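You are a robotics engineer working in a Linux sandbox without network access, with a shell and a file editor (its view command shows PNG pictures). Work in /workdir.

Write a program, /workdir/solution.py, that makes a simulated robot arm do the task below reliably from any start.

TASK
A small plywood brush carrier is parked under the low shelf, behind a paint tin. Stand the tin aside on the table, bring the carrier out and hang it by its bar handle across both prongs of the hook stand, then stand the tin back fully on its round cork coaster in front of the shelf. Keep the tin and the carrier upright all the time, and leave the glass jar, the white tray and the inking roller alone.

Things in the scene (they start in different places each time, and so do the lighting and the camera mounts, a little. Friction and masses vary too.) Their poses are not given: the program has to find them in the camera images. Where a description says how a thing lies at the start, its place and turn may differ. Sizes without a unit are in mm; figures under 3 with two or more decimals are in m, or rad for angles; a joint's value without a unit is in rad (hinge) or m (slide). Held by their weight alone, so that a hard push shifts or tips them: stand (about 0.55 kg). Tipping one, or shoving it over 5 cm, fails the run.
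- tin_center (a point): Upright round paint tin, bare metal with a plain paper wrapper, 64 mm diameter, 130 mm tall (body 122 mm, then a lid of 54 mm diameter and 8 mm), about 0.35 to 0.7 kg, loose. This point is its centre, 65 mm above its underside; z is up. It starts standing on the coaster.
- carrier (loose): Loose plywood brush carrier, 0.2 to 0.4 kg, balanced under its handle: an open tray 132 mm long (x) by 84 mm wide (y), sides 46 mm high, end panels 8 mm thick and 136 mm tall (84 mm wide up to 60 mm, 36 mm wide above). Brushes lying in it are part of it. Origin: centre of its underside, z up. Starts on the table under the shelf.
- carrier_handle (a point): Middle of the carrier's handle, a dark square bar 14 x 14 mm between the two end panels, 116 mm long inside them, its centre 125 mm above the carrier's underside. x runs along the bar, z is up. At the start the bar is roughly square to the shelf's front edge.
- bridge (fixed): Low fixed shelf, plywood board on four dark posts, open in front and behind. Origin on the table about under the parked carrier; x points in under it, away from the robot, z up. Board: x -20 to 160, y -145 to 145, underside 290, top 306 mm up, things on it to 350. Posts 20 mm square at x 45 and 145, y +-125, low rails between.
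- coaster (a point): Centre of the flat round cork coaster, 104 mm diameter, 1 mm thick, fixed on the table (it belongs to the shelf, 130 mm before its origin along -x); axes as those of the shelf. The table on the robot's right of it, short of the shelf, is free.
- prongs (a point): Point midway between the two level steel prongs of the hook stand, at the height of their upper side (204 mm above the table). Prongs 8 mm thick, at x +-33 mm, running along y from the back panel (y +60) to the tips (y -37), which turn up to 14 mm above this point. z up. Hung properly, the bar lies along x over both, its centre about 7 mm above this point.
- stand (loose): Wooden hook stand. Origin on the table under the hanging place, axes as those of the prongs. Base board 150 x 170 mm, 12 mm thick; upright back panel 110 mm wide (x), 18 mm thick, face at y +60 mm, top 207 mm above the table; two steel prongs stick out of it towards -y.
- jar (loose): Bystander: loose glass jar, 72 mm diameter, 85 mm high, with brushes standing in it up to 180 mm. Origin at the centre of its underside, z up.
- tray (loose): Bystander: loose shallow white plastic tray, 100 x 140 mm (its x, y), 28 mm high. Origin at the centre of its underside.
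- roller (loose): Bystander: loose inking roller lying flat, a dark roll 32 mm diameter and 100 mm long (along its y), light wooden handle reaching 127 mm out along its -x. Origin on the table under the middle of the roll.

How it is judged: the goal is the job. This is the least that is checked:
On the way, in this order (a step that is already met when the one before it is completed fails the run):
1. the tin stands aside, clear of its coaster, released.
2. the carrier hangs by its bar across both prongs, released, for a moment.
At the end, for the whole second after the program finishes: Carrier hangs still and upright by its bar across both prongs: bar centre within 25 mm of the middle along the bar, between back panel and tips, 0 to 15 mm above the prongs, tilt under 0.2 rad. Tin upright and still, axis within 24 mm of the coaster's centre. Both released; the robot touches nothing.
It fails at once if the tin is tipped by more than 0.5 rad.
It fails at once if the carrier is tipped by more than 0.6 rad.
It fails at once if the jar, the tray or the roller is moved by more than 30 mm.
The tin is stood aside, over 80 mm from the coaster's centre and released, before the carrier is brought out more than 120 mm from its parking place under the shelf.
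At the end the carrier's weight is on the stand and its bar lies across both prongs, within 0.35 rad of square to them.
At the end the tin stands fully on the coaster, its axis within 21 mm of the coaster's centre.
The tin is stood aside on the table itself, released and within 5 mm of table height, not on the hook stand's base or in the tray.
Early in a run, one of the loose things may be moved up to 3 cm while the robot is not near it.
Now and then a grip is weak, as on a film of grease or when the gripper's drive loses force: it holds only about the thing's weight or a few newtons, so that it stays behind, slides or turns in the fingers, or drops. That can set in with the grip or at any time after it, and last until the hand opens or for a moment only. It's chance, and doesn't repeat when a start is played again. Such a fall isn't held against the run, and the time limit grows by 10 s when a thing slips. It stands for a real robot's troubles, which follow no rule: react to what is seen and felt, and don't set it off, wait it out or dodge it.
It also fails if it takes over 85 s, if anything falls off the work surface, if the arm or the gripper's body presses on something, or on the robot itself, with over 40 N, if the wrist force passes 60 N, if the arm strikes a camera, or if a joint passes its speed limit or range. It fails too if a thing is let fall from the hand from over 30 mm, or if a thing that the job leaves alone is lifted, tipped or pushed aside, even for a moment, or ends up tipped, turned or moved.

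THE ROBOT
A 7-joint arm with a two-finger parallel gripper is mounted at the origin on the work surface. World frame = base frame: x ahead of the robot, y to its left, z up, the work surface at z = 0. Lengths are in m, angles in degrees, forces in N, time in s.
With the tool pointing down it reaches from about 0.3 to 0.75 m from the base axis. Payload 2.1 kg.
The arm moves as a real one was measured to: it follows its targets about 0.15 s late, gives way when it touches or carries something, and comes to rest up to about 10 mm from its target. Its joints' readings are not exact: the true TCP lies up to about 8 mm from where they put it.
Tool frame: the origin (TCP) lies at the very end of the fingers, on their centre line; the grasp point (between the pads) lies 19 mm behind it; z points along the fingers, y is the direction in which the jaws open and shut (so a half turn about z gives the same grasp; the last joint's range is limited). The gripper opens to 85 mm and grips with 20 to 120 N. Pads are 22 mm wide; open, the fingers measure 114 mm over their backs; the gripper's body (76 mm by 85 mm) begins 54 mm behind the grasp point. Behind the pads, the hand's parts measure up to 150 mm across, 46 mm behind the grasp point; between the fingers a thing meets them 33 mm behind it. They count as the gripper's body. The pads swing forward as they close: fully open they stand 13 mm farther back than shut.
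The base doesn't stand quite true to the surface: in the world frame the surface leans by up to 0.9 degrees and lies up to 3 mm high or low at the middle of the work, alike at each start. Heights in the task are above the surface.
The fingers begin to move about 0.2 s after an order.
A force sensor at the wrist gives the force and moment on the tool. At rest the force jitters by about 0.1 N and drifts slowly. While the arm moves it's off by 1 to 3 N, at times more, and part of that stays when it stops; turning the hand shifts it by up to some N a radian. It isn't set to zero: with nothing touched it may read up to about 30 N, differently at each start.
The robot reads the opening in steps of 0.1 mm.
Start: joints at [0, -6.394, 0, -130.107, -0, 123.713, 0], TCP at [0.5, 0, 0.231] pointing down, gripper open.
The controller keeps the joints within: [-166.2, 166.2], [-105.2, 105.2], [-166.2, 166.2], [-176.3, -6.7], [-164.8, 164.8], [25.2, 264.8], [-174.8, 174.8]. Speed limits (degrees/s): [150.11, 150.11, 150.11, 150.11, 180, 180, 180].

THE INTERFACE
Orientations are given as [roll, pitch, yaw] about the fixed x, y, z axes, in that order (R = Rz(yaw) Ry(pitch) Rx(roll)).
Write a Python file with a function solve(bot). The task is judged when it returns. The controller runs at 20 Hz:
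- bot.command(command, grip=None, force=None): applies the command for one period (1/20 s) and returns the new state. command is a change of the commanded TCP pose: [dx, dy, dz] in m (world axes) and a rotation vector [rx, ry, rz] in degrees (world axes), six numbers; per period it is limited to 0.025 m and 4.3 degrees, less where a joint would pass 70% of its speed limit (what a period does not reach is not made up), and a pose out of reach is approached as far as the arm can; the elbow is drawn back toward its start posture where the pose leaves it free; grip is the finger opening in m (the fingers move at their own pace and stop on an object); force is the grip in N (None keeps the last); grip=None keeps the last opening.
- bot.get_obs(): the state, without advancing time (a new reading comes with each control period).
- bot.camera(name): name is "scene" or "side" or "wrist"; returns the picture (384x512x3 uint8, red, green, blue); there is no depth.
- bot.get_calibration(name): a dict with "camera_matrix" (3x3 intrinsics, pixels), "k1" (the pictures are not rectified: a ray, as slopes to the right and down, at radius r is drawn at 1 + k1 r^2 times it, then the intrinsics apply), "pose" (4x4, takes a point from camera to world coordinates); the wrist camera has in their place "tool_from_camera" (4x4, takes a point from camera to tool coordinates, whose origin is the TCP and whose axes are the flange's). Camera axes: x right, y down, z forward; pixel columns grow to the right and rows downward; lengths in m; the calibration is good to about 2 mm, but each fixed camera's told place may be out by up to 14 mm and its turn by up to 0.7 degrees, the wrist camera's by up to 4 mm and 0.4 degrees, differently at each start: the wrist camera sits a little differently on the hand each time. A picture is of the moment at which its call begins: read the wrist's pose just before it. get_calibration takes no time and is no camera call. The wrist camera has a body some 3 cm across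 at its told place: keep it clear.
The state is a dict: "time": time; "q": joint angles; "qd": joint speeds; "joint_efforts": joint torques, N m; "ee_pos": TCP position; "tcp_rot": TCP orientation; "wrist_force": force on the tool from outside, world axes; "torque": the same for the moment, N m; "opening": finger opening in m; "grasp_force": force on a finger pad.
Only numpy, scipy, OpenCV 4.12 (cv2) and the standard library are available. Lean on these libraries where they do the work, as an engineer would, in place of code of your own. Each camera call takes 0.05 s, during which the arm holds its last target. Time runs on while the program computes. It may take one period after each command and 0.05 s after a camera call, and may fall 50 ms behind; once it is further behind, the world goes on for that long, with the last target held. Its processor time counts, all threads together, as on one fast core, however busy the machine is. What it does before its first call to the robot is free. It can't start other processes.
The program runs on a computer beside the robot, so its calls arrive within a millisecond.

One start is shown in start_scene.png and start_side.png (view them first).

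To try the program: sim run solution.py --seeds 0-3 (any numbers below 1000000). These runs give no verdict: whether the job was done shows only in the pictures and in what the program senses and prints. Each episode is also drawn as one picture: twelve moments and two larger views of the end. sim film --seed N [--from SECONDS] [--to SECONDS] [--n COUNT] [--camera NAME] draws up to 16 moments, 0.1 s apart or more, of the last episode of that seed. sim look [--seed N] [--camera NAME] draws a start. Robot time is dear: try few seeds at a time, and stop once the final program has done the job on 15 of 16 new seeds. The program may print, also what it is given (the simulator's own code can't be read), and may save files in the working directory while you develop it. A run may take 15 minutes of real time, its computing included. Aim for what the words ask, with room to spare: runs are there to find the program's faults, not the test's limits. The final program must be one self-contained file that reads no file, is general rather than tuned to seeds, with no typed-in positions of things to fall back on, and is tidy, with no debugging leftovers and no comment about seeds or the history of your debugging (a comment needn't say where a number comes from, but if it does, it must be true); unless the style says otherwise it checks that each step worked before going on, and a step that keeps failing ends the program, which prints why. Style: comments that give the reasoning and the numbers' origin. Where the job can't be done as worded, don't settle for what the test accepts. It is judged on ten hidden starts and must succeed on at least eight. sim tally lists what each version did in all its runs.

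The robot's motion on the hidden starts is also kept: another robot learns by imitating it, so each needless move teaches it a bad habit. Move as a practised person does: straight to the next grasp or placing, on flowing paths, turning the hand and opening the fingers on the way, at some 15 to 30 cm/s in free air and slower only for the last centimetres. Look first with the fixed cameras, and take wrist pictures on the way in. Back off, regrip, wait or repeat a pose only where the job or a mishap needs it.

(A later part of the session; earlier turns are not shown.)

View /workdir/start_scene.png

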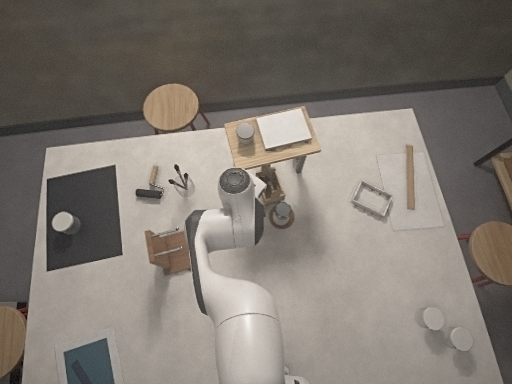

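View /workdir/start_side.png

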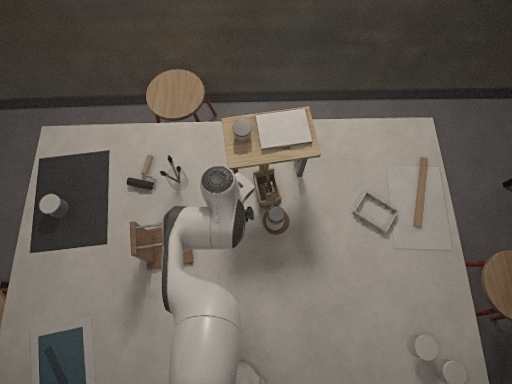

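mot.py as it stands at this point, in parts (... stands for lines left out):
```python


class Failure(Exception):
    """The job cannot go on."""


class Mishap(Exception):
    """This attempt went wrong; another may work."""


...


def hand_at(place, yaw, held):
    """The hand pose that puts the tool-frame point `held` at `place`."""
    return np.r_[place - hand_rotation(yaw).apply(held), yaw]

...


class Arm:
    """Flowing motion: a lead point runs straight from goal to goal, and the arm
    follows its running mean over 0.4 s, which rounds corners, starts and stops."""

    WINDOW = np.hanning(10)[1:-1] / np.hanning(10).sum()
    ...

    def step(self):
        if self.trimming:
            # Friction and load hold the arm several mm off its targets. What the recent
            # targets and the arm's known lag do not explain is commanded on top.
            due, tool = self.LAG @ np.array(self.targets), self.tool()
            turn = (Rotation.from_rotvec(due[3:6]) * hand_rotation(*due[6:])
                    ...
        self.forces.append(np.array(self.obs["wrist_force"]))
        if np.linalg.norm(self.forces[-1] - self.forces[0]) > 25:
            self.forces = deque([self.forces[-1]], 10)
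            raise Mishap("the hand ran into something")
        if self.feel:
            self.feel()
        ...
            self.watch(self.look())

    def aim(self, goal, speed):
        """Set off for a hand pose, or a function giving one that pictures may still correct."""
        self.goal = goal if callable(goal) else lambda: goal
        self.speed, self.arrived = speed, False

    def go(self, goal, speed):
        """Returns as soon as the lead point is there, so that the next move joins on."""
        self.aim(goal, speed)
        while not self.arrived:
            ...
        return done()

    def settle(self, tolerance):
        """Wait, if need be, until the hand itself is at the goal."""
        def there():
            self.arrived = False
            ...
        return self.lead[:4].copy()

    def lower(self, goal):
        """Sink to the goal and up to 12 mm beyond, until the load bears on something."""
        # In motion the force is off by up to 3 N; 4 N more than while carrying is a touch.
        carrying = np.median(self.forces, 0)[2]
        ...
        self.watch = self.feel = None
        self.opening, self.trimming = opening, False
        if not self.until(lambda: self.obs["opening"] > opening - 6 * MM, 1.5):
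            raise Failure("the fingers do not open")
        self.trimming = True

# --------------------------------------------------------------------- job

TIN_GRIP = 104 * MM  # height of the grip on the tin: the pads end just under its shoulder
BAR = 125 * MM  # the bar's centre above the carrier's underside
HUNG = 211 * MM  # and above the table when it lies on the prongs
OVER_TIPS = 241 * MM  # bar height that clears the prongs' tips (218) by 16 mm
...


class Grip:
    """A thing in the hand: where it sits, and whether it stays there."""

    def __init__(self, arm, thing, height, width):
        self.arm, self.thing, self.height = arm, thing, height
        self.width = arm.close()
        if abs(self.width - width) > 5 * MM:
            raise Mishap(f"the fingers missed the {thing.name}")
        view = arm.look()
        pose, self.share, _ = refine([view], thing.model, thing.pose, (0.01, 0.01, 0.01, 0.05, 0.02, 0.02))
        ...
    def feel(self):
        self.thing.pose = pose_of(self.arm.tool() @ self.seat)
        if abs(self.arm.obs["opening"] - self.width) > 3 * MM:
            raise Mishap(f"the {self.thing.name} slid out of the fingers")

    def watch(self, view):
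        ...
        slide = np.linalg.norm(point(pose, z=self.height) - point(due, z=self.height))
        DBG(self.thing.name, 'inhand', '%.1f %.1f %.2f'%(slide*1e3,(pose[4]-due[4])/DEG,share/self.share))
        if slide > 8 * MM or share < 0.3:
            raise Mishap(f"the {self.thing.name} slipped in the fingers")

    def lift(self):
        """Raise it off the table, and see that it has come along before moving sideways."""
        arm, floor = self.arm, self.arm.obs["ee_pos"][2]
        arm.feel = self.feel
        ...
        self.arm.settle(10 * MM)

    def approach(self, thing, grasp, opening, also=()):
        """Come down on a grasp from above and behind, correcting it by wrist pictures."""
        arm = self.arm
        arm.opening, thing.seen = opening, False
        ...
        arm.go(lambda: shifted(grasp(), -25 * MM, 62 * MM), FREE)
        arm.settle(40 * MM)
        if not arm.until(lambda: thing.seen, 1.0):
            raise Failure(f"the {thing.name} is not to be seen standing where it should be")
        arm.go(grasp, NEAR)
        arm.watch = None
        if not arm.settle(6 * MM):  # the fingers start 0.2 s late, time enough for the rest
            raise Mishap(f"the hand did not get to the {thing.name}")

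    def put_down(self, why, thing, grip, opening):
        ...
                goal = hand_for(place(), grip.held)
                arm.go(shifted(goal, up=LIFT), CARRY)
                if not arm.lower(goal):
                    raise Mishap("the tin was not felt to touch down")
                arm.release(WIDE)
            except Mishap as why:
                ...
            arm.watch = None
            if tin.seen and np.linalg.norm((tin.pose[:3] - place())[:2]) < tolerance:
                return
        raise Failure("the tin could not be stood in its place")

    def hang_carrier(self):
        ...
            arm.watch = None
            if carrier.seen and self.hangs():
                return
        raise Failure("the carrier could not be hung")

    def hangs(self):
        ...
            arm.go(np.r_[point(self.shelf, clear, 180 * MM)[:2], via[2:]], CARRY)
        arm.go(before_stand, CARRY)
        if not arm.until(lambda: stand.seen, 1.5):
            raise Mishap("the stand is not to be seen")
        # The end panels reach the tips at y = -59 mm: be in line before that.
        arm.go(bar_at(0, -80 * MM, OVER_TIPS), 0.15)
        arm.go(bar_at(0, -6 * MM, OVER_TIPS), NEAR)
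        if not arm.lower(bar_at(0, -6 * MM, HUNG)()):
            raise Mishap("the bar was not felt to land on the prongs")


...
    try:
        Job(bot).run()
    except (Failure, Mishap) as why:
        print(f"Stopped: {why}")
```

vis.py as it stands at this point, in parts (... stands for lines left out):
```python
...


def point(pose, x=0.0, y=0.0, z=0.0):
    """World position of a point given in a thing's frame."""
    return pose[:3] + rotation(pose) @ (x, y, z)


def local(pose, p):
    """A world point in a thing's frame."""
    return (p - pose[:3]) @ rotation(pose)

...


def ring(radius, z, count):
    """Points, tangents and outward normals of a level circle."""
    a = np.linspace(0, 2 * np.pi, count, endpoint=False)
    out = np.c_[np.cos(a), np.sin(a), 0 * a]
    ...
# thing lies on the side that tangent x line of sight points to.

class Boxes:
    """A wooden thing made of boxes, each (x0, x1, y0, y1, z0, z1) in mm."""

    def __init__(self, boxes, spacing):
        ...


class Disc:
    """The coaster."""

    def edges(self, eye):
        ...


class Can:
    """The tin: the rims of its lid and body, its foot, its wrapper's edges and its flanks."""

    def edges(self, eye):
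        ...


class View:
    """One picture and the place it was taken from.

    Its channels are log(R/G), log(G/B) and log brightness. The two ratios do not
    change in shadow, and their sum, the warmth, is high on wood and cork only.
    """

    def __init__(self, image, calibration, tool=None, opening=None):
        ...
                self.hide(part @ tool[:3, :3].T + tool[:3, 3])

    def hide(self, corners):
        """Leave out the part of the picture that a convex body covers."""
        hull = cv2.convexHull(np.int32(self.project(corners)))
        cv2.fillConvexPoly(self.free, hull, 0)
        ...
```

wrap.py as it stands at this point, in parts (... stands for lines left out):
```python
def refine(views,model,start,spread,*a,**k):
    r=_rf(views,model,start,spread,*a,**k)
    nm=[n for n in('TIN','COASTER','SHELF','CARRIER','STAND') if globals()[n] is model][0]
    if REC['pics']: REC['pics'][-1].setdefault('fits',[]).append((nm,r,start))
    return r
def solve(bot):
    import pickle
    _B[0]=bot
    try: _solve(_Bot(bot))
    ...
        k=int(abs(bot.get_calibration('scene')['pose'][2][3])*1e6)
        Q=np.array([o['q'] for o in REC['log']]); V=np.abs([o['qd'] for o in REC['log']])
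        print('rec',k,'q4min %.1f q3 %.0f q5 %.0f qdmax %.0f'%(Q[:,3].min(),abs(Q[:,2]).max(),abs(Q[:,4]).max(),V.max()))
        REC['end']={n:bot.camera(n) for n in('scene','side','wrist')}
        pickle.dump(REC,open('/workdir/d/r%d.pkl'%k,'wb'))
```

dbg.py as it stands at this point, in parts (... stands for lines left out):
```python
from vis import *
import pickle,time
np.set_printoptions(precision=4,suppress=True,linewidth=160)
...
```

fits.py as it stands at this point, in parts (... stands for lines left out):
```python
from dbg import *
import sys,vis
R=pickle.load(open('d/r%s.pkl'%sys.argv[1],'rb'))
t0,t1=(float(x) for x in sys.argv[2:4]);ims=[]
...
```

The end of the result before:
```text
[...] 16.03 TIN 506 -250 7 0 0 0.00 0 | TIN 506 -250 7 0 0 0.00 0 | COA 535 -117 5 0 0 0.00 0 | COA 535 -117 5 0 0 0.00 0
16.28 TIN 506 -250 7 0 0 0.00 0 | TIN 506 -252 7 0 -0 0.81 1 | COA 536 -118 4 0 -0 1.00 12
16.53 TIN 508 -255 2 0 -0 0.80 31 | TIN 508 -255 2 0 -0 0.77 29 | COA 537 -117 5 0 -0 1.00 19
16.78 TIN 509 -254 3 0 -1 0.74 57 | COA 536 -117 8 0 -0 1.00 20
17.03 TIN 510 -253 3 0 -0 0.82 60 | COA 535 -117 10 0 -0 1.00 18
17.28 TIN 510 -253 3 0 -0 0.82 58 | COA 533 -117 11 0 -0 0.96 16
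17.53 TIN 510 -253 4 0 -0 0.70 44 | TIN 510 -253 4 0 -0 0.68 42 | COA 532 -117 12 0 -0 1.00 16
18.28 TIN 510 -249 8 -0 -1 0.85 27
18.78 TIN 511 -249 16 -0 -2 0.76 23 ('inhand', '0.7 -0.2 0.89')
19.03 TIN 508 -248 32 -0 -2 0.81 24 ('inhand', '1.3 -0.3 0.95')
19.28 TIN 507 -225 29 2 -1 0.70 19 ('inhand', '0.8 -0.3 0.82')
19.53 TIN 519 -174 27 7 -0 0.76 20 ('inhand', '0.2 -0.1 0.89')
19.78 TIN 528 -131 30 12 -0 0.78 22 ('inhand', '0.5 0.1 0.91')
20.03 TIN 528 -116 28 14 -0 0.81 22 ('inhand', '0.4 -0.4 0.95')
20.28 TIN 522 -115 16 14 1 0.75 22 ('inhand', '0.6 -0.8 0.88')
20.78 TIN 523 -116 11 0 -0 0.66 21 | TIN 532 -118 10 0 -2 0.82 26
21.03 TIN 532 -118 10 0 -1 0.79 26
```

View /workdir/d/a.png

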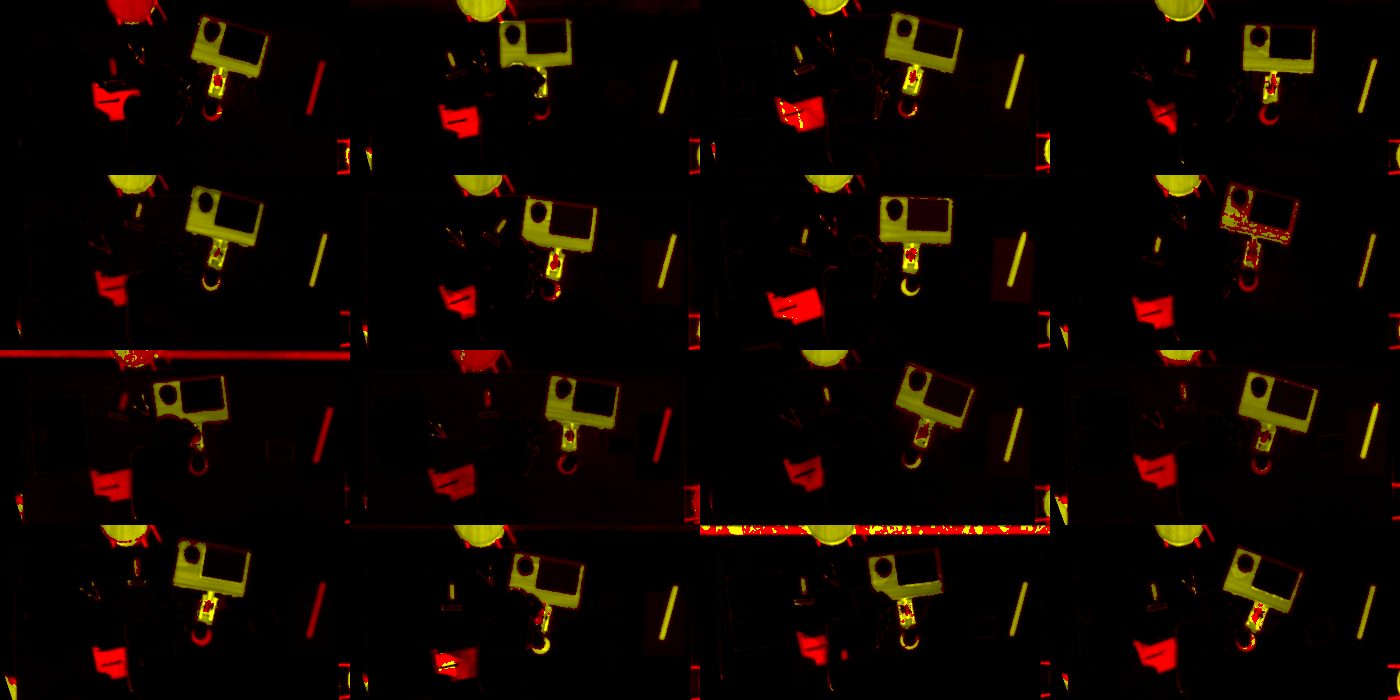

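```bash
cd /workdir; cat > solution.py <<'E'
"""Stand the tin aside, hang the brush carrier on the hook stand, stand the tin back.

Things are found by fitting the edges of their known shapes to the pictures: first in
the fixed cameras, then in wrist pictures taken on the way in. A thing in the hand is
watched and felt; if it slips, it is set down and gripped afresh.
"""
import itertools
from collections import deque, namedtuple

import cv2
import numpy as np
from scipy.optimize import least_squares
from scipy.spatial.transform import Rotation

cv2.setNumThreads(1)
MM = 1e-3
DEG = np.pi / 180


class Failure(Exception):
    """The job cannot go on."""


class Mishap(Exception):
    """This attempt went wrong; another may work."""


# ---------------------------------------------------------------- geometry
# A thing's pose is [x, y, z, yaw, pitch, roll] of its origin, in m and rad.

def rotation(pose):
    return Rotation.from_euler("ZYX", pose[3:6]).as_matrix()


def matrix(pose):
    m = np.eye(4)
    m[:3, :3], m[:3, 3] = rotation(pose), pose[:3]
    return m


def pose_of(m):
    return np.r_[m[:3, 3], Rotation.from_matrix(m[:3, :3]).as_euler("ZYX")]


def point(pose, x=0.0, y=0.0, z=0.0):
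    """World position of a point given in a thing's frame."""
    return pose[:3] + rotation(pose) @ (x, y, z)


def local(pose, p):
    """A world point in a thing's frame."""
    return (p - pose[:3]) @ rotation(pose)


def unit(v):
    return v / (np.linalg.norm(v, axis=-1, keepdims=True) + 1e-12)


def apart(a, b):
    """Level distance between two places."""
    return np.hypot(a[0] - b[0], a[1] - b[1])


def azimuth(p):
    return np.arctan2(p[1], p[0])


def corners(x, y, z):
    """Corners of a box whose extents are given in mm."""
    return np.array(list(itertools.product(x, y, z))) * MM


def ring(radius, z, count):
    """Points, tangents and outward normals of a level circle."""
    a = np.linspace(0, 2 * np.pi, count, endpoint=False)
    out = np.c_[np.cos(a), np.sin(a), 0 * a]
    return radius * out + (0, 0, z), np.cross((0, 0, 1), out), out


# ------------------------------------------------------------------ models
# Sizes are those of the task description, unless noted. edges(eye) gives the edge points
# seen from `eye`, their tangents, and whether each is on the outline of wood or cork.
# There the thing lies on the side that tangent x line of sight points to.

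class Boxes:
    """A wooden thing made of boxes, each (x0, x1, y0, y1, z0, z1) in mm."""

    def __init__(self, boxes, spacing):
        spans = np.array(boxes, float).reshape(-1, 3, 2) * MM
        self.low, self.high = spans[..., 0], spans[..., 1]
        points, tangents = [], []
        for span, axis in itertools.product(spans, range(3)):
            u, v = np.delete(np.eye(3), axis, 0)
            count = max(1, round(np.ptp(span[axis]) / spacing))
            along = span[axis, 0] + np.ptp(span[axis]) * (np.arange(count) + 0.5) / count
            for a, b in itertools.product(*np.delete(span, axis, 0)):
                p = np.outer(along, np.eye(3)[axis]) + a * u + b * v
                # A true edge has solid in one or three of the four quadrants around it.
                solid = sum(self._inside(p + 0.2 * MM * (i * u + j * v))
                            for i in (-1, 1) for j in (-1, 1))
                points += list(p[solid % 2 == 1])
                tangents += [np.eye(3)[axis]] * int(np.sum(solid % 2))
        self.points, self.tangents = np.array(points), np.array(tangents)

    def _inside(self, p):
        return ((p[:, None] > self.low) & (p[:, None] < self.high)).all(2).any(1).astype(int)

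    def _first_hit(self, eye, p):
        """Where the ray from eye (0) through p (1) first enters a box; inf for a miss."""
        ray = (p - eye).T[:, None] + 1e-12
        a, b = (self.low - eye).T[..., None] / ray, (self.high - eye).T[..., None] / ray
        enter, leave = np.minimum(a, b).max(0), np.maximum(a, b).min(0)
        return np.where((enter < leave) & (enter > 0), enter, np.inf).min(0)

    def edges(self, eye):
        seen = self._first_hit(eye, self.points) > 0.999
        p, t = self.points[seen], self.tangents[seen]
        across = 0.006 * np.cross(t, p - eye)  # 0.006 rad is about 2 pixels
        left, right = (np.isfinite(self._first_hit(eye, p + s * across)) for s in (1, -1))
        return p, np.where((right & ~left)[:, None], -t, t), left != right


class HookStand(Boxes):
    """Base board (pictures show it centred), back panel and the flanks of the round prongs."""

    def __init__(self):
        super().__init__([(-75, 75, -85, 85, 0, 12), (-55, 55, 60, 78, 12, 207)], 6 * MM)

    def edges(self, eye):
        p, t, outline = super().edges(eye)
        axis = np.array([(x, y, 200) for x in (-33, 33) for y in range(-24, 58, 6)]) * MM
        across = 4 * MM * unit(np.cross((0, 1, 0), axis - eye))
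        flanks = np.vstack([axis + across, axis - across])
        return (np.vstack([p, flanks]), np.vstack([t, 0 * flanks + (0, 1, 0)]),
                np.r_[outline, np.zeros(len(flanks), bool)])


class Disc:
    """The coaster."""

    def edges(self, eye):
        p, t, _ = ring(52 * MM, 1 * MM, 72)
        return p, t, np.ones(len(p), bool)


class Can:
    """The tin: the rims of its lid and body, its foot, its wrapper's edges and its flanks."""

    def edges(self, eye):
        radius, shoulder = 32 * MM, 122 * MM
        lid, lid_t, _ = ring(27 * MM, 130 * MM, 48)
        rim, rim_t, out = ring(radius, shoulder, 48)
        at_lid_height = rim + (eye - rim) * 8 * MM / max(eye[2] - shoulder, 8 * MM)
        facing = out @ eye > radius
        clear = facing | (np.hypot(*at_lid_height[:, :2].T) > 27 * MM)
        points, tangents = [lid, rim[clear]], [lid_t, rim_t[clear]]
        for z in (0, 10 * MM, 98 * MM):  # the wrapper's heights are read from wrist pictures
            points.append(rim[facing] + (0, 0, z - shoulder))
            tangents.append(rim_t[facing])
        distance = np.hypot(*eye[:2])
        if distance > 1.2 * radius:
            z = np.linspace(0.05, 0.95, 12) * shoulder
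            for side in (-1, 1):
                a = azimuth(eye) + side * np.arccos(radius / distance)
                points.append(np.c_[0 * z + radius * np.cos(a), 0 * z + radius * np.sin(a), z])
                tangents.append(np.tile((0.0, 0.0, 1.0), (len(z), 1)))
        points = np.vstack(points)
        return points, np.vstack(tangents), np.zeros(len(points), bool)


TIN, COASTER, STAND = Can(), Disc(), HookStand()
SHELF = Boxes([(-20, 160, -145, 145, 290, 306)], 12 * MM)
# The 6 mm of the carrier's floor and sides are an estimate.
CARRIER = Boxes([(-58, 58, -42, 42, 0, 6), (-58, 58, -42, -36, 6, 46), (-58, 58, 36, 42, 6, 46),
                 (-66, -58, -42, 42, 0, 60), (-66, -58, -18, 18, 60, 136),
                 (58, 66, -42, 42, 0, 60), (58, 66, -18, 18, 60, 136),
                 (-58, 58, -7, 7, 118, 132)], 6 * MM)
CARRIER_BULK = [corners((-66, 66), (-42, 42), (0, 60)), corners((-66, 66), (-18, 18), (60, 136))]


def hand_parts(opening):
    """Convex bodies (tool frame), sized by eye to cover the gripper in the wrist picture."""
    half = opening / 2 / MM
    back = 13 * (half / 42.5) ** 2  # the pads stand 13 mm farther back when open
    parts = [corners((-12, 12), (-90, 90), (-74, -105))]
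    for side in (-1, 1):
        pad = corners((-8, 11), (side * half, side * (half + 12)), (-back, -44 - back))
        knuckle = corners((-12, 12), (side * (half + 4), side * (half + 30)), [-46 - back])
        root = corners((-19, 19), (side * 12, side * 75), [-85])
        parts += [pad, np.vstack([knuckle, root])]
    return parts


# ------------------------------------------------------------------ vision

LOG = np.log(np.arange(256, dtype=np.float32) + 8)  # + 8 quiets the noise in the dark

# share: how many of the edge points in sight lie on a picture edge, from 0 to 1.
# support: how many of them, in effect, pin the model in its weakest picture direction.
Fit = namedtuple("Fit", "pose share support")


class View:
    """One picture and the place it was taken from.

    Its channels are log(R/G), log(G/B) and log brightness. The two ratios hardly
    change in shadow, and their sum, the warmth, is high on wood and cork.
    """

    def __init__(self, image, calibration, tool=None, opening=None):
        self.k, self.k1 = np.asarray(calibration["camera_matrix"]), calibration["k1"]
        self.tool = tool
        self.frame = np.asarray(calibration["pose"] if tool is None
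                                else tool @ calibration["tool_from_camera"])
        mix = np.float32([[1, -1, 0], [0, 1, -1], [1 / 3, 1 / 3, 1 / 3]])
        self.colour = cv2.transform(cv2.GaussianBlur(cv2.LUT(image, LOG), (0, 0), 0.8), mix)
        self.free = np.zeros(image.shape[:2], np.uint8)
        self.free[4:-4, 4:-4] = 1
        if tool is not None:
            for part in hand_parts(opening):
                self.hide(part, tool)

    def hide(self, body, frame):
        """Leave out the part of the picture that a convex body covers."""
        hull = cv2.convexHull(np.int32(self.project(body @ frame[:3, :3].T + frame[:3, 3])))
        cv2.fillConvexPoly(self.free, hull, 0)
        cv2.polylines(self.free, [hull], True, 0, 9)

    def project(self, p):
        c = (p - self.frame[:3, 3]) @ self.frame[:3, :3]
        s = c[..., :2] / np.maximum(c[..., 2:], 0.01)
        r2 = np.minimum(s[..., :1] ** 2 + s[..., 1:] ** 2, 4)
        return s * (1 + self.k1 * r2) * self.k.diagonal()[:2] + self.k[:2, 2]

    def sample(self, uv, image=None):
        return cv2.remap(self.colour if image is None else image, np.float32(uv), None,
                         cv2.INTER_LINEAR, borderMode=cv2.BORDER_CONSTANT)

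    def edges(self, model, pose):
        """A model's visible edge points (own frame), their pixels, normals and outline flags."""
        r = rotation(pose)
        p, t, outline = model.edges((self.frame[:3, 3] - pose[:3]) @ r)
        uv = self.project(p @ r.T + pose[:3])
        along = unit(self.project((p + MM * t) @ r.T + pose[:3]) - uv)
        return p, uv, np.c_[along[:, 1], -along[:, 0]], outline

    def plan(self, height):
        """The level plane at `height` ahead of the robot in 4 mm cells, and their warmth."""
        x, y = np.meshgrid(np.arange(0.15, 1.0, 4 * MM), np.arange(-0.7, 0.7, 4 * MM))
        cells = np.dstack([x, y, 0 * x + height])
        warmth = self.sample(self.project(cells))[..., :2].sum(2)
        return cells, warmth - np.median(warmth)


def contrast(step, outline):
    """How clear an edge is, from the colour step across it: 1 or more for a plain one."""
    warmth = step[..., 0] + step[..., 1]
    any_step = np.sqrt(2 * step[..., 0] ** 2 + 2 * step[..., 1] ** 2 + 0.5 * step[..., 2] ** 2)
    return np.where(outline, np.maximum(warmth + 0.2 * any_step, 0), any_step) / 0.08


def grid(reach, step):
    """Level shifts that fill a disc."""
    line = step * np.arange(-round(reach / step), round(reach / step) + 1)
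    return np.array([(x, y, 0) for x in line for y in line if np.hypot(x, y) <= reach + step / 2])


def search(view, model, guess, shifts, step, turns=(0.0,)):
    """The best of the given shifts (`step` apart) and turns of a guessed pose."""
    best, best_score = guess, -np.inf
    for turn in turns:
        pose = guess + (0, 0, 0, turn, 0, 0)
        p, _, normal, outline = view.edges(model, pose)
        few = slice(None, None, len(p) // 100 + 1)
        world = p[few] @ rotation(pose).T + pose[:3]
        uv = view.project(world + shifts[:, None])
        # Sample far enough to either side that no edge falls between two shifts.
        pixels = step * view.k[0, 0] / np.linalg.norm(world - view.frame[:3, 3], axis=1)
        gap = normal[few] * np.maximum(1.2, 0.6 * pixels)[:, None]
        clear = contrast(view.sample(uv + gap) - view.sample(uv - gap), outline[few])
        clear = np.where(view.sample(uv, view.free) > 0, np.tanh(0.6 * clear), 0.1)
        score = clear.mean(1) - 0.2 * np.linalg.norm(shifts, axis=1)  # in a tie, stay near
        if score.max() > best_score:
            best, best_score = pose + np.r_[shifts[score.argmax()], 0, 0, 0], score.max()
    return best


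def match(view, model, pose, window):
    """For each model edge point in sight, the picture edge within `window` pixels of it."""
    p, uv, normal, outline = view.edges(model, pose)
    offsets = np.arange(-window - 1, window + 1.1, 0.5)
    lines = uv[:, None] + offsets[:, None] * normal[:, None]
    profile = view.sample(lines)
    clear = contrast(profile[:, 4:] - profile[:, :-4], outline[:, None])
    offsets = offsets[2:-2]
    peak = np.zeros(clear.shape, bool)
    peak[:, 1:-1] = (clear[:, 1:-1] >= clear[:, :-2]) & (clear[:, 1:-1] > clear[:, 2:])
    pick = (peak * np.sqrt(clear) * np.exp(-0.5 * (offsets / (0.7 * window)) ** 2)).argmax(1)
    strength = np.minimum((peak * clear)[np.arange(len(p)), pick], 1)
    in_sight = view.sample(lines, view.free).min(1) > 0
    return [a[in_sight] for a in (p, uv + offsets[pick, None] * normal, normal, strength)]


def refine(view, model, start, spread):
    """Fit a model to the picture's edges. `spread` is how far each number of the pose is
    expected to be from `start`; 0 fixes it. Returns None if the model is out of sight."""
    basis = np.diag(spread)[np.asarray(spread) > 0]
    x = np.zeros(len(basis))

    def misses(x):
        pose = start + x @ basis
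        return ((view.project(p @ rotation(pose).T + pose[:3]) - target) * normal).sum(1)

    for window in (10, 5, 2.5):
        p, target, normal, strength = match(view, model, start + x @ basis, window)
        if len(p) < 12:
            return None
        x = least_squares(lambda x: np.r_[strength * misses(x), 2 * x], x, loss="soft_l1",
                          f_scale=0.7, max_nfev=5).x
    on_edge = (np.abs(misses(x)) < 1.5) & (strength > 0.4)
    support = np.linalg.eigvalsh(normal[on_edge].T @ normal[on_edge])[0]
    return Fit(start + x @ basis, on_edge.mean(), support)


def best_fit(fits, share, support=0):
    good = [fit for fit in fits if fit and fit.share >= share and fit.support >= support]
    return max(good, key=lambda fit: fit.share, default=None)


def shelf_guesses(view):
    """Where a rim of wood the size of the shelf's board has no wood around it."""
    cells, warmth = view.plan(306 * MM)
    wood = np.float32(np.clip(warmth / 0.2, 0, 1))
    tries = []
    for yaw in range(-44, 45, 4):
        template = np.zeros((101, 101), np.float32)
        for margin, value in ((4, -1), (-4, 1)):
            box = cv2.boxPoints(((50, 50), (180 / 4 + margin, 290 / 4 + margin), yaw))
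            cv2.polylines(template, [np.int32(box.round())], True, value, 3)
        _, score, _, (column, row) = cv2.minMaxLoc(cv2.filter2D(wood, -1, template))
        tries.append((score, yaw * DEG, row, column))
    _, yaw, row, column = max(tries)
    middle = np.r_[cells[row, column, :2], 0, yaw, 0, 0]
    return [np.r_[point(middle, x=-70 * MM), yaw, 0, 0]]


def stand_guesses(view, shelf):
    """Rough fits to the two largest patches of wood in reach and away from the shelf."""
    cells, warmth = view.plan(100 * MM)
    x, y, _ = np.moveaxis(local(shelf, cells), 2, 0)
    wood = (warmth > 0.22) & (np.hypot(cells[..., 0], cells[..., 1]) < 0.8)
    wood &= (x < -0.22) | (np.abs(y) > 0.22)
    count, labels, stats, _ = cv2.connectedComponentsWithStats(
        cv2.morphologyEx(np.uint8(wood), cv2.MORPH_OPEN, np.ones((3, 3))))
    largest = sorted(range(1, count), key=lambda i: -stats[i, cv2.CC_STAT_AREA])[:2]
    middles = [cells[labels == i].mean(0) - (0, 40 * MM, 100 * MM) for i in largest]
    return [search(view, STAND, np.r_[middle, 0, 0, 0], grid(70 * MM, 12 * MM), 12 * MM,
                   np.arange(-42, 43, 7) * DEG) for middle in middles]


def survey(name, views, model, guesses):
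    """The pose of the shelf or the stand in the fixed pictures. Each camera's mount has
    an error of its own, so they are fitted one by one and the results averaged."""
    fits = []
    for view in views:
        starts = [search(view, model, guess, grid(16 * MM, 4 * MM), 4 * MM, (-0.06, 0, 0.06))
                  for guess in guesses(view)]
        fits.append(best_fit([refine(view, model, start, (0.03, 0.03, 0, 0.2, 0, 0))
                              for start in starts], 0.5))
    best = best_fit(fits, 0.5)
    if not best:
        raise Failure(f"the fixed cameras do not show the {name}")
    return np.mean([fit.pose for fit in fits if fit and apart(fit.pose, best.pose) < 0.05], 0)


class Thing:
    """A model with the latest estimate of its pose, kept up by wrist pictures."""

    def __init__(self, name, model, pose, support, turns=(0.0,)):
        self.name, self.model, self.pose = name, model, np.array(pose, float)
        self.support = support  # what a fit needs to be believed
        self.share = 0.55
        self.turns = turns
        self.shifts = grid(44 * MM, 4 * MM)  # it may have been moved 30 mm, and the estimate errs
        self.lean = 0.004  # expected pitch and roll
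        self.seen = False

    def spread(self):
        return 0.02, 0.02, 0.005, 0.1 * (len(self.turns) > 1), self.lean, self.lean

    def sight(self, view):
        """Follow it from its estimate, and search around that if it is not plainly there."""
        start = np.r_[self.pose[:4], 0, 0]
        fits = [refine(view, self.model, start, self.spread())]
        if fits[0] and fits[0].share < (0.65 if self.seen else 0.8):
            guess = search(view, self.model, start, self.shifts, 4 * MM, self.turns)
            fits.append(refine(view, self.model, guess, self.spread()))
        fit = best_fit(fits, self.share, self.support)
        if fit:
            self.pose, self.seen = fit.pose, True
        return bool(fit)


# ------------------------------------------------------------------ motion
# A hand pose is [x, y, z, yaw] of the TCP. The hand leans TILT from the vertical,
# fingers forward along yaw, jaws level.

PERIOD = 0.05
# Leaning 50 degrees keeps the wrist clear of the shelf while the pads hold the middle of
# the bar. The tin is held at the same lean, so the wrist passes its awkward posture
# (joint 6 at 180 degrees, where it can flip over) only once, on the first move.
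TILT = 50 * DEG
FREE, CARRY, NEAR, TOUCH = 0.26, 0.2, 0.11, 0.05  # speeds, m/s
TURN_RATE = 48 * DEG
GRIP_FORCE = 70


def hand_rotation(yaw, tilt=TILT):
    return Rotation.from_euler("ZYX", (yaw, -tilt, np.pi))


def hand_at(place, yaw, held):
    """The hand pose that puts the tool-frame point `held` at `place`."""
    return np.r_[place - hand_rotation(yaw).apply(held), yaw]


def shifted(hand, forward=0.0, up=0.0):
    return hand + (forward * np.cos(hand[3]), forward * np.sin(hand[3]), up, 0)


class Arm:
    """Flowing motion: a lead point runs straight from goal to goal, and the arm
    follows its running mean over 0.4 s, which rounds corners, starts and stops."""

    WINDOW = np.hanning(10)[1:-1] / np.hanning(10).sum()
    # Weight of the last targets, newest first, in the arm's pose; rounded from logged moves.
    LAG = np.array([0.02, 0.1, 0.21, 0.26, 0.22, 0.13, 0.06])

    def __init__(self, bot):
        self.bot = bot
        self.obs = bot.get_obs()
        self.sent = self.tool()
        self.lead = np.r_[self.obs["ee_pos"], 0.0, 0.0]  # a hand pose and the lean
        self.trail = deque([self.lead] * 8, 8)
        self.path = deque([self.lead] * 2, 2)
        self.targets = deque([np.r_[self.obs["ee_pos"], np.zeros(5)]] * 7, 7)
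        self.forces = deque([np.array(self.obs["wrist_force"])], 10)
        self.goal, self.speed, self.arrived = None, FREE, True
        self.trim, self.trimming = np.zeros(6), True
        self.opening = None
        self.watch = None  # is shown a wrist picture four times a second
        self.feel = None  # is called after each period
        self.last_look = -1.0

    def tool(self):
        m = np.eye(4)
        m[:3, :3] = Rotation.from_euler("xyz", self.obs["tcp_rot"], degrees=True).as_matrix()
        m[:3, 3] = self.obs["ee_pos"]
        return m

    def here(self):
        return self.lead[:4].copy()

    def look(self):
        self.obs = self.bot.get_obs()
        self.last_look = self.obs["time"]
        image = self.bot.camera("wrist")
        self._advance()  # the picture took one period, with the target held
        self.targets.appendleft(self.targets[0])
        return View(image, self.bot.get_calibration("wrist"), self.tool(), self.obs["opening"])

    def _advance(self):
        if not self.arrived:
            gap = np.r_[self.goal(), TILT] - self.lead
            periods = max(np.linalg.norm(gap[:3]) / self.speed,
                          np.abs(gap[3:]).max() / TURN_RATE) / PERIOD
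            self.lead = self.lead + gap / max(periods, 1)
            self.arrived = periods <= 1
        self.trail.append(self.lead)
        self.path.append(self.WINDOW @ np.array(self.trail))

    def _update_trim(self):
        """Friction and load hold the arm several mm off its targets. What the recent
        targets and the arm's lag do not explain is commanded on top."""
        due, tool = self.LAG @ np.array(self.targets), self.tool()
        turn = (Rotation.from_rotvec(due[3:6]) * hand_rotation(*due[6:])
                * Rotation.from_matrix(tool[:3, :3]).inv())
        limit = np.repeat((30 * MM, 6 * DEG), 3)
        offset = np.clip(np.r_[due[:3] - tool[:3, 3], turn.as_rotvec()], -limit, limit)
        self.trim += np.repeat((0.22, 0.1), 3) * (offset - self.trim)

    def _send(self, target):
        move = target[:3] + self.trim[:3] - self.sent[:3, 3]
        turn = (Rotation.from_rotvec(self.trim[3:]) * hand_rotation(*target[3:])
                * Rotation.from_matrix(self.sent[:3, :3]).inv()).as_rotvec()
        # Stay inside the controller's limits per period, as it drops what exceeds them.
        move *= min(1, 24 * MM / (np.linalg.norm(move) + 1e-9))
        turn *= min(1, 3.8 * DEG / (np.linalg.norm(turn) + 1e-9))
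        self.sent[:3, 3] += move
        self.sent[:3, :3] = Rotation.from_rotvec(turn).as_matrix() @ self.sent[:3, :3]
        self.targets.appendleft(np.r_[self.sent[:3, 3], self.trim[3:], target[3:]])
        self.obs = self.bot.command(np.r_[move, turn / DEG], self.opening, GRIP_FORCE)

    def step(self):
        if self.trimming:
            self._update_trim()
        self._advance()
        looking = self.watch and self.obs["time"] - self.last_look > 0.18
        # Before a picture the target is held for two periods, so aim between them.
        self._send(self.path[1] + (self.path[1] - self.path[0]) * (0.5 if looking else 0))
        self.forces.append(np.array(self.obs["wrist_force"]))
        if np.linalg.norm(self.forces[-1] - self.forces[0]) > 25:
            self.forces = deque([self.forces[-1]], 10)
            raise Mishap("the hand ran into something")
        if self.feel:
            self.feel()
        if looking:
            self.watch(self.look())

    def aim(self, goal, speed):
        """Set off for a hand pose, or a function giving one that pictures may still correct."""
        self.goal = goal if callable(goal) else lambda: goal
        self.speed, self.arrived = speed, False

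    def go(self, goal, speed):
        """Returns as soon as the lead point is there, so that the next move joins on."""
        self.aim(goal, speed)
        while not self.arrived:
            self.step()

    def rise_to(self, z):
        if self.lead[2] < z - 5 * MM:
            self.go(shifted(self.here(), up=z - self.lead[2]), CARRY)

    def until(self, done, seconds):
        for _ in range(round(seconds / PERIOD)):
            if done():
                return True
            self.step()
        return done()

    def settle(self, tolerance):
        """Wait, if need be, until the hand itself is at the goal."""
        def there():
            self.arrived = False
            return np.linalg.norm(self.goal()[:3] - self.obs["ee_pos"]) < tolerance
        return self.until(there, 1.5)

    def halt(self):
        self.lead, self.arrived = self.path[1], True
        self.trail.extend([self.lead] * 8)

    def lower(self, goal):
        """Sink to the goal and up to 12 mm beyond, until the load bears on something."""
        # In motion the force is off by 1 to 3 N; 4 N more than while carrying is a touch.
        carrying = np.median(self.forces, 0)[2]
        self.aim(shifted(goal, up=-12 * MM), TOUCH)
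        seconds = 1.0 + np.linalg.norm(self.goal()[:3] - self.lead[:3]) / TOUCH
        touched = self.until(lambda: self.forces[-1][2] > carrying + 4, seconds)
        self.halt()
        return touched

    def close(self, width):
        """Shut the fingers on a thing `width` wide; returns the opening at which they stop."""
        start, widths = self.obs["opening"], deque([np.inf], 3)

        def stopped():
            widths.append(self.obs["opening"])
            self.trimming = widths[-1] > width + 15 * MM  # no tugging at what they touch
            return np.ptp(widths) < 0.5 * MM and widths[-1] < start - 2 * MM

        self.opening = 0.0
        self.until(stopped, 1.5)
        self.trimming = True
        return self.obs["opening"]

    def release(self, opening):
        self.watch = self.feel = None
        self.opening, self.trimming = opening, False
        if not self.until(lambda: self.obs["opening"] > opening - 6 * MM, 1.5):
            raise Failure("the fingers do not open")
        self.trimming = True


# --------------------------------------------------------------------- job

TIN_GRIP = 104 * MM  # height of the grip on the tin: the pads end just under its shoulder
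BAR = 125 * MM  # the bar's centre above the carrier's underside
HUNG = 211 * MM  # and above the table when it lies on the prongs
OVER_TIPS = 241 * MM  # bar height that clears the prongs' tips (218 mm) by 16 mm
OFF_STAND = -135 * MM  # stand's y at which the carrier is 8 mm clear of the base board
# The gripped points in the tool frame. At 14 mm the bar lies well on the pads and the near
# end panel stays short of the gripper's body, which begins 73 mm behind the TCP.
TIN_DEPTH, BAR_DEPTH = (0, 0, -21 * MM), (0, 0, -14 * MM)
WIDE, NARROW = 85 * MM, 48 * MM  # openings to go around the tin and the bar
ABOVE = 62 * MM  # this far over a grasp the fingers clear the lid or the end panels
LIFT = 18 * MM  # carried this low, a thing that slips lands upright
TRIES = 5


class Grip:
    """A thing in the hand: where it sits, and whether it stays there."""

    SLIDES = np.outer(np.arange(0, 26, 2), (0, 0, -MM))

    def __init__(self, arm, thing, height, width):
        self.arm, self.thing, self.height = arm, thing, height
        self.width = arm.close(width)
        if abs(self.width - width) > 5 * MM:
            raise Mishap(f"the fingers missed the {thing.name}")
        view = arm.look()
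        thing.sight(view)
        self.seat = np.linalg.inv(view.tool) @ matrix(thing.pose)
        self.held = (self.seat @ (0, 0, height, 1))[:3]
        self.floor = arm.obs["ee_pos"][2]  # the hand's height with the thing on the table
        self.share = self._slide(view)[1]
        self.pad_forces = deque([GRIP_FORCE], 2)

    def _slide(self, view):
        """How far the thing is from its seat in the hand, and the share of that fit."""
        model, due = self.thing.model, pose_of(view.tool @ self.seat)
        start = search(view, model, due, self.SLIDES, 2 * MM)
        fit = refine(view, model, start, (0.003, 0.003, 0.003, 0, 0.004, 0)) or Fit(due, 0, 0)
        return np.linalg.norm(fit.pose[:3] - due[:3]), fit.share

    def feel_there(self):
        self.thing.pose = pose_of(self.arm.tool() @ self.seat)
        if abs(self.arm.obs["opening"] - self.width) > 3 * MM:
            raise Mishap(f"the {self.thing.name} slid out of the fingers")

    def feel_firm(self):
        self.feel_there()
        self.pad_forces.append(self.arm.obs["grasp_force"])
        if max(self.pad_forces) < GRIP_FORCE / 4:
            raise Mishap(f"the grip on the {self.thing.name} went slack")

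    def watch(self, view):
        slide, share = self._slide(view)
        if slide > 5 * MM or share < self.share / 2:
            raise Mishap(f"the {self.thing.name} slipped in the fingers")

    def lift(self):
        """Raise it off the table, and see that it has come along before moving sideways."""
        arm = self.arm
        arm.feel = self.feel_firm
        arm.trim[2] += 5 * MM  # about what the arm gives under the load
        arm.go(shifted(arm.here(), up=LIFT), NEAR)
        arm.until(lambda: arm.obs["ee_pos"][2] > self.floor + 8 * MM, 1.0)
        self.watch(arm.look())
        arm.watch = self.watch


class Job:
    def __init__(self, bot):
        self.arm = Arm(bot)
        fixed = [View(bot.camera(name), bot.get_calibration(name)) for name in ("scene", "side")]
        self.shelf = survey("shelf", fixed, SHELF, shelf_guesses)
        stand = survey("stand", fixed, STAND, lambda view: stand_guesses(view, self.shelf))

        # The fixed cameras may be some 30 mm out; the wrist camera settles the places.
        view = self.arm.look()
        rough = point(self.shelf, x=-130 * MM)
        self.coaster = Thing("coaster", COASTER, np.r_[rough, 0, 0, 0], 8)
        self.coaster.share = 0.45  # the tin hides part of it
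        if self.coaster.sight(view):
            self.shelf[:3] += self.coaster.pose[:3] - rough
        self.tin = Thing("tin", TIN, self.coaster.pose, 12)
        self.stand = Thing("stand", STAND, stand, 5, (-0.06, 0, 0.06))
        self.carrier = Thing("carrier", CARRIER, self.shelf, 15, (-0.15, -0.05, 0.05, 0.15))
        self.tin.sight(view)
        self.stand.sight(view)

    def run(self):
        arm = self.arm
        # 128 mm to the right leaves room for the carrier to come out past the tin.
        aside = point(self.shelf, -140 * MM, -128 * MM)
        self.move_tin(lambda: aside, 20 * MM)
        self.hang_carrier()
        # Swing out toward the shelf: a straight line would fold the elbow to its limit.
        via = point(self.shelf, -80 * MM, 110 * MM, 215 * MM)
        arm.go(np.r_[via, azimuth(via)], FREE)
        # The coaster leaves 20 mm around the tin; 6 of them are kept for measuring error.
        self.move_tin(lambda: self.coaster.pose[:3], 14 * MM)
        arm.settle(10 * MM)

    def approach(self, thing, grasp, opening, also=()):
        """Come down on a grasp from above and behind, correcting it by wrist pictures."""
        arm = self.arm
        arm.opening = opening
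        arm.watch = lambda view: [each.sight(view) for each in (thing, *also)]
        # After a slip the open fingers may still be around it.
        if not (thing.seen and apart(grasp(), arm.here()) < 10 * MM):
            thing.seen = False
            arm.rise_to(grasp()[2] + ABOVE)
            arm.go(lambda: shifted(grasp(), -25 * MM, ABOVE), FREE)
            if not arm.until(lambda: thing.seen, 1.5):
                raise Failure(f"the {thing.name} is not to be seen standing where it should be")
            arm.settle(45 * MM)
        arm.go(grasp, NEAR)
        arm.watch = None
        if not arm.settle(6 * MM):  # the fingers start 0.2 s late, time enough for the rest
            raise Mishap(f"the hand did not get to the {thing.name}")

    def put_down(self, why, grip, opening):
        """After a mishap: stop, stand what is still in the hand on the table, and let go."""
        arm = self.arm
        print(f"Mishap at {arm.obs['time']:.1f} s: {why}")
        arm.watch = arm.feel = None
        arm.halt()
        if grip:
            arm.feel = grip.feel_there
            try:
                grip.feel_there()
                if grip.thing is self.carrier:
                    self.leave_stand()
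                down = np.r_[arm.here()[:2], grip.floor, arm.here()[3]]
                if arm.here()[2] > grip.floor + 2 * LIFT:
                    arm.go(shifted(down, up=LIFT), CARRY)
                    arm.settle(12 * MM)
                arm.lower(down)
            except Mishap:
                arm.halt()
        arm.release(opening)

    def move_tin(self, place, tolerance):
        arm, tin = self.arm, self.tin

        def hand_for(foot, held):
            return hand_at(foot + (0, 0, TIN_GRIP), azimuth(foot), held)

        for _ in range(TRIES):
            grip = None
            try:
                self.approach(tin, lambda: hand_for(tin.pose[:3], TIN_DEPTH), WIDE, [self.coaster])
                grip = Grip(arm, tin, TIN_GRIP, 64 * MM)
                table = tin.pose[2]
                grip.lift()
                goal = hand_for(np.r_[place()[:2], table], grip.held)
                arm.go(shifted(goal, up=LIFT), CARRY)
                arm.feel, arm.watch = grip.feel_there, None  # it is being set down anyway
                if not arm.lower(goal):
                    raise Mishap("the tin was not felt to touch down")
                arm.release(WIDE)
            except Mishap as why:
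                self.put_down(why, grip, WIDE)
            if grip:
                tin.pose[2:] = table, 0, 0, 0
            tin.seen = False
            if not tin.sight(arm.look()):  # hidden by the hand: look again from above
                arm.watch = tin.sight
                arm.rise_to(tin.pose[2] + TIN_GRIP + ABOVE)
                arm.until(lambda: tin.seen, 1.0)
                arm.watch = None
            if tin.seen and apart(tin.pose, place()) < tolerance:
                arm.rise_to(tin.pose[2] + TIN_GRIP + ABOVE)
                return
        raise Failure("the tin could not be stood in its place")

    def hang_carrier(self):
        arm, carrier = self.arm, self.carrier

        def grasp():
            return hand_at(point(carrier.pose, z=BAR), carrier.pose[3], BAR_DEPTH)

        for _ in range(TRIES):
            grip = None
            try:
                self.approach(carrier, grasp, NARROW)
                grip = Grip(arm, carrier, BAR, 14 * MM)
                table = carrier.pose[2]
                grip.lift()
                self.carry_to_prongs(grip)
                arm.release(36 * MM)
            except Mishap as why:
                self.put_down(why, grip, NARROW)
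            carrier.seen, carrier.lean = False, 0.05  # it may swing, or stand on the base's edge
            if self.at_stand(-95 * MM):
                if self.hangs():
                    return
                raise Failure("the carrier does not hang, and the prongs are in the hand's way")
            if grip:
                carrier.pose[2] = table
            if not carrier.sight(arm.look()):  # it fell, and may have skidded and turned
                carrier.shifts = grid(64 * MM, 4 * MM)
                carrier.turns = np.arange(-0.4, 0.41, 0.1)
        raise Failure("the carrier could not be hung")

    def at_stand(self, y):
        """Whether the carrier has come past the line `y` in front of the stand."""
        place = local(self.stand.pose, self.carrier.pose[:3])
        return place[1] > y and abs(place[0]) < 150 * MM

    def hangs(self):
        """Lift the open hand off the bar, and see on the way whether the bar stays on the prongs."""
        arm, carrier, stand = self.arm, self.carrier, self.stand
        carrier.pose[2] = stand.pose[2] + HUNG - BAR
        carrier.share = 0.45  # its outline is faint against the stand's wood

        def in_place():
            x, y, z = local(stand.pose, point(carrier.pose, z=BAR))
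            return (carrier.seen and abs(x) < 25 * MM and -37 * MM < y < 25 * MM
                    and abs(z - HUNG) < 10 * MM)

        arm.watch = lambda view: in_place() or carrier.sight(view)
        arm.rise_to(stand.pose[2] + HUNG + 40 * MM)
        hung = arm.until(in_place, 1.5)
        arm.watch = None
        return hung

    def leave_stand(self):
        """If the carrier is over the stand's base, take it straight out to the front."""
        arm, stand = self.arm, self.stand
        if self.at_stand(OFF_STAND):
            if self.at_stand(-60 * MM):
                arm.rise_to(stand.pose[2] + OVER_TIPS - 9 * MM)  # the TCP is 9 mm under the bar
            x, _, z = local(stand.pose, arm.here()[:3])
            arm.go(np.r_[point(stand.pose, x, OFF_STAND - 10 * MM, z), arm.here()[3]], CARRY)

    def leave_shelf(self, toward):
        """Draw the carrier out, and keep it off the shelf's left post on its way to `toward`."""
        arm = self.arm
        # With its middle 70 mm before the shelf's origin it passes 39 mm short of the
        # posts, and 180 mm to the left it is past them.
        front, past = -70 * MM, 180 * MM
        x, y, z = local(self.shelf, point(self.carrier.pose, z=BAR))
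        if y >= past:
            return
        if x > front:
            draw = rotation(self.shelf) @ (front - x, 15 * MM, 0)  # a little away from the tin
            arm.go(arm.here() + np.r_[draw, 0], CARRY)
        end = local(self.shelf, toward[:3])
        if end[0] > front and end[1] > past:
            via = arm.here() + (toward - arm.here()) * (past - y) / (end[1] - y)
            arm.go(np.r_[point(self.shelf, front, past)[:2], via[2:]], CARRY)

    def carry_to_prongs(self, grip):
        arm, carrier, stand = self.arm, self.carrier, self.stand

        def bar_at(x, y, z):
            # At a stand close to the base the elbow nears its limit; holding the bar up
            # to 9 degrees off square swings the wrist outward and relieves it.
            skew = -9 * DEG * np.clip((0.54 - np.hypot(*stand.pose[:2])) / 0.04, 0, 1)
            return hand_at(point(stand.pose, x, y, z), stand.pose[3] + skew, grip.held)

        def sight_stand(view):
            for part in CARRIER_BULK:
                view.hide(part, view.tool @ grip.seat)
            stand.sight(view)

        def watch_both(view):
            grip.watch(view)
            sight_stand(view)

        def entry():
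            # The end panels reach the tips at y = -59 mm and must be in line before that.
            # The stand may have been moved: keep farther off until it has been seen again.
            if stand.seen:
                return bar_at(3 * MM, -85 * MM, OVER_TIPS)
            return bar_at(15 * MM, -125 * MM, OVER_TIPS)

        stand.seen, arm.watch = False, watch_both
        self.leave_stand()
        self.leave_shelf(entry())
        if carrier.pose[2] < stand.pose[2] + 2 * LIFT and self.at_stand(-200 * MM):
            arm.rise_to(entry()[2] - 30 * MM)  # picked up again with no run-up to climb on
        arm.go(entry, CARRY)
        if not stand.seen:
            if not arm.until(lambda: stand.seen, 1.5):
                raise Mishap("the stand is not to be seen")
            arm.go(entry, NEAR)
        # From here the prongs are the nearest support, so a slipping carrier goes on to them.
        arm.watch, arm.feel = sight_stand, grip.feel_there
        arm.go(lambda: bar_at(0, -6 * MM, OVER_TIPS), NEAR)
        arm.watch = None
        if not arm.lower(bar_at(0, -6 * MM, HUNG)):
            raise Mishap("the bar was not felt to land on the prongs")


def solve(bot):
    try:
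        Job(bot).run()
    except (Failure, Mishap) as why:
        print(f"Stopped: {why}")
E
sed -i 's/^from vis import \*/from solution import */' dbg.py
sed -i 's/import sys,vis/import sys,solution as vis/' fits.py
python3 - <<'E'
s=open('wrap.py').read()
s=s.replace("if REC['pics']: REC['pics'][-1].setdefault('fits',[]).append((nm,r,start))","if REC['pics'] and r: REC['pics'][-1].setdefault('fits',[]).append((nm,tuple(r),start))")
s=s.replace("def solve(bot):\n    import pickle","""_sl=Grip._slide
def _s(self,v):
    r=_sl(self,v); DBG('','in %.1f %.2f'%(r[0]*1e3,r[1]/getattr(self,'share',r[1]))); SL.append((r[0]*1e3,r[1]/getattr(self,'share',r[1]))); return r
Grip._slide=_s; SL=[]
_hg=Job.hangs
def _h(self):
    r=_hg(self); print('hang',r,(local(self.stand.pose,point(self.carrier.pose,z=BAR))*1e3).round(),'yaw %.0f'%((self.carrier.pose[3]-self.stand.pose[3])/DEG),'r %.3f'%np.hypot(*self.stand.pose[:2])); return r
Job.hangs=_h
_mt=Job.move_tin
def _m(self,p,t):
    _mt(self,p,t); print('tin off %.1f'%(apart(self.tin.pose,p())*1e3),end='; ')
Job.move_tin=_m
def solve(bot):
    import pickle""").replace("        REC['end']","        if SL: print('slide max %.1f share min %.2f'%(np.max(SL,0)[0],np.min(SL,0)[1]))\n        REC['end']")
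open('wrap.py','w').write(s)
E
cat > t4.py <<'E'
from dbg import *
import glob
class B:
    def __init__(s,d): s.d=d
    def get_obs(s): return s.d['obs']
    def camera(s,n): return s.d[n]
    def get_calibration(s,n): return s.d[n+'_c']
import solution as S
bf=S.best_fit;L=[]
def b2(f,*a):
    r=bf(f,*a);L.append('%.2f'%r.share if r else '----');return r
S.best_fit=b2
for s in range(16):
    d=pickle.load(open('d/s%d.pkl'%s,'rb'));t=time.process_time();L.clear()
    j=Job(B(d));f=lambda p:np.r_[p[:3]*1e3,p[3]/DEG].round()
    print(s,f(j.shelf),f(j.stand.pose),f(j.tin.pose),*L,'%.2f'%(time.process_time()-t))
E
python3 t4.py
```

```text
0 [ 667. -214.    3.  -16.] [577. 299.   3.   5.] [ 543. -170.    3.    0.] 0.79 0.86 0.86 0.75 0.66 0.75 0.87 0.86 0.81 0.31
1 [669. -49.   4.   2.] [478. 314.   4.  11.] [539. -63.   1.   0.] 0.76 0.84 0.84 0.70 0.64 0.70 0.72 0.89 0.90 0.27
2 [ 654. -198.    1.  -14.] [497. 354.   8.  15.] [ 523. -165.   -1.    0.] 0.91 0.91 0.91 0.84 0.80 0.84 0.79 0.88 0.92 0.29
3 [ 637. -220.    5.   -2.] [510. 267.   4.  21.] [ 507. -224.    7.    0.] 0.98 0.94 0.98 0.71 0.68 0.71 0.74 0.79 0.92 0.32
4 [ 680. -190.   -0.  -13.] [515. 282.   2.   9.] [ 557. -163.   -1.    0.] 0.64 0.83 0.83 0.70 0.61 0.70 0.83 0.74 0.79 0.29
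5 [ 634. -134.    1.   -8.] [458. 300.   3.  19.] [ 497. -105.    3.    0.] 0.84 0.72 0.84 0.73 0.72 0.73 0.68 0.87 0.92 0.30
6 [ 648. -176.    5.   -2.] [414. 390.   7.  18.] [ 517. -178.    7.    0.] 0.81 0.83 0.83 0.86 0.82 0.86 0.75 0.82 0.89 0.26
7 [ 687. -138.    3.  -14.] [405. 327.   6.  14.] [ 561. -107.    6.    0.] 0.95 0.95 0.95 0.76 0.65 0.76 0.79 0.84 0.97 0.33
8 [636. -63.   4.   7.] [407. 318.   7.  11.] [498. -79.   5.   0.] 0.77 0.67 0.77 0.80 0.64 0.80 0.68 0.87 0.79 0.30
9 [ 638. -238.    5.   -8.] [424. 343.   8.  18.] [ 499. -219.    8.    0.] 0.84 0.83 0.84 0.89 0.71 0.89 0.74 0.85 1.00 0.27
10 [ 658. -247.    1.  -21.] [468. 300.   3.  21.] [ 537. -192.   -0.    0.] 0.74 0.73 0.74 0.77 0.65 0.77 0.69 0.84 0.94 0.28
11 [ 620. -196.   -0.  -15.] [473. 320.   7.  18.] [ 499. -162.    0.    0.] 0.96 0.75 0.96 0.78 0.61 0.78 0.75 0.76 0.95 0.29
12 [ 664. -153.    8.  -10.] [406. 282.   5.  11.] [ 542. -125.    6.    0.] 0.88 0.88 0.88 0.71 0.67 0.71 0.80 0.85 0.92 0.26
13 [623. -77.   4. -11.] [397. 346.   8.  10.] [500. -44.   4.   0.] 0.68 0.68 0.68 0.89 0.74 0.89 0.65 0.92 0.98 0.33
14 [ 635. -137.    5.    7.] [467. 276.  11.  12.] [ 502. -153.    4.    0.] 0.77 0.78 0.78 0.65 0.67 0.67 0.72 0.91 0.82 0.30
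15 [ 628. -145.    5.  -21.] [440. 315.   7.  20.] [507. -92.   1.   0.] 0.95 0.90 0.95 0.67 0.58 0.67 0.68 0.86 0.97 0.29
```

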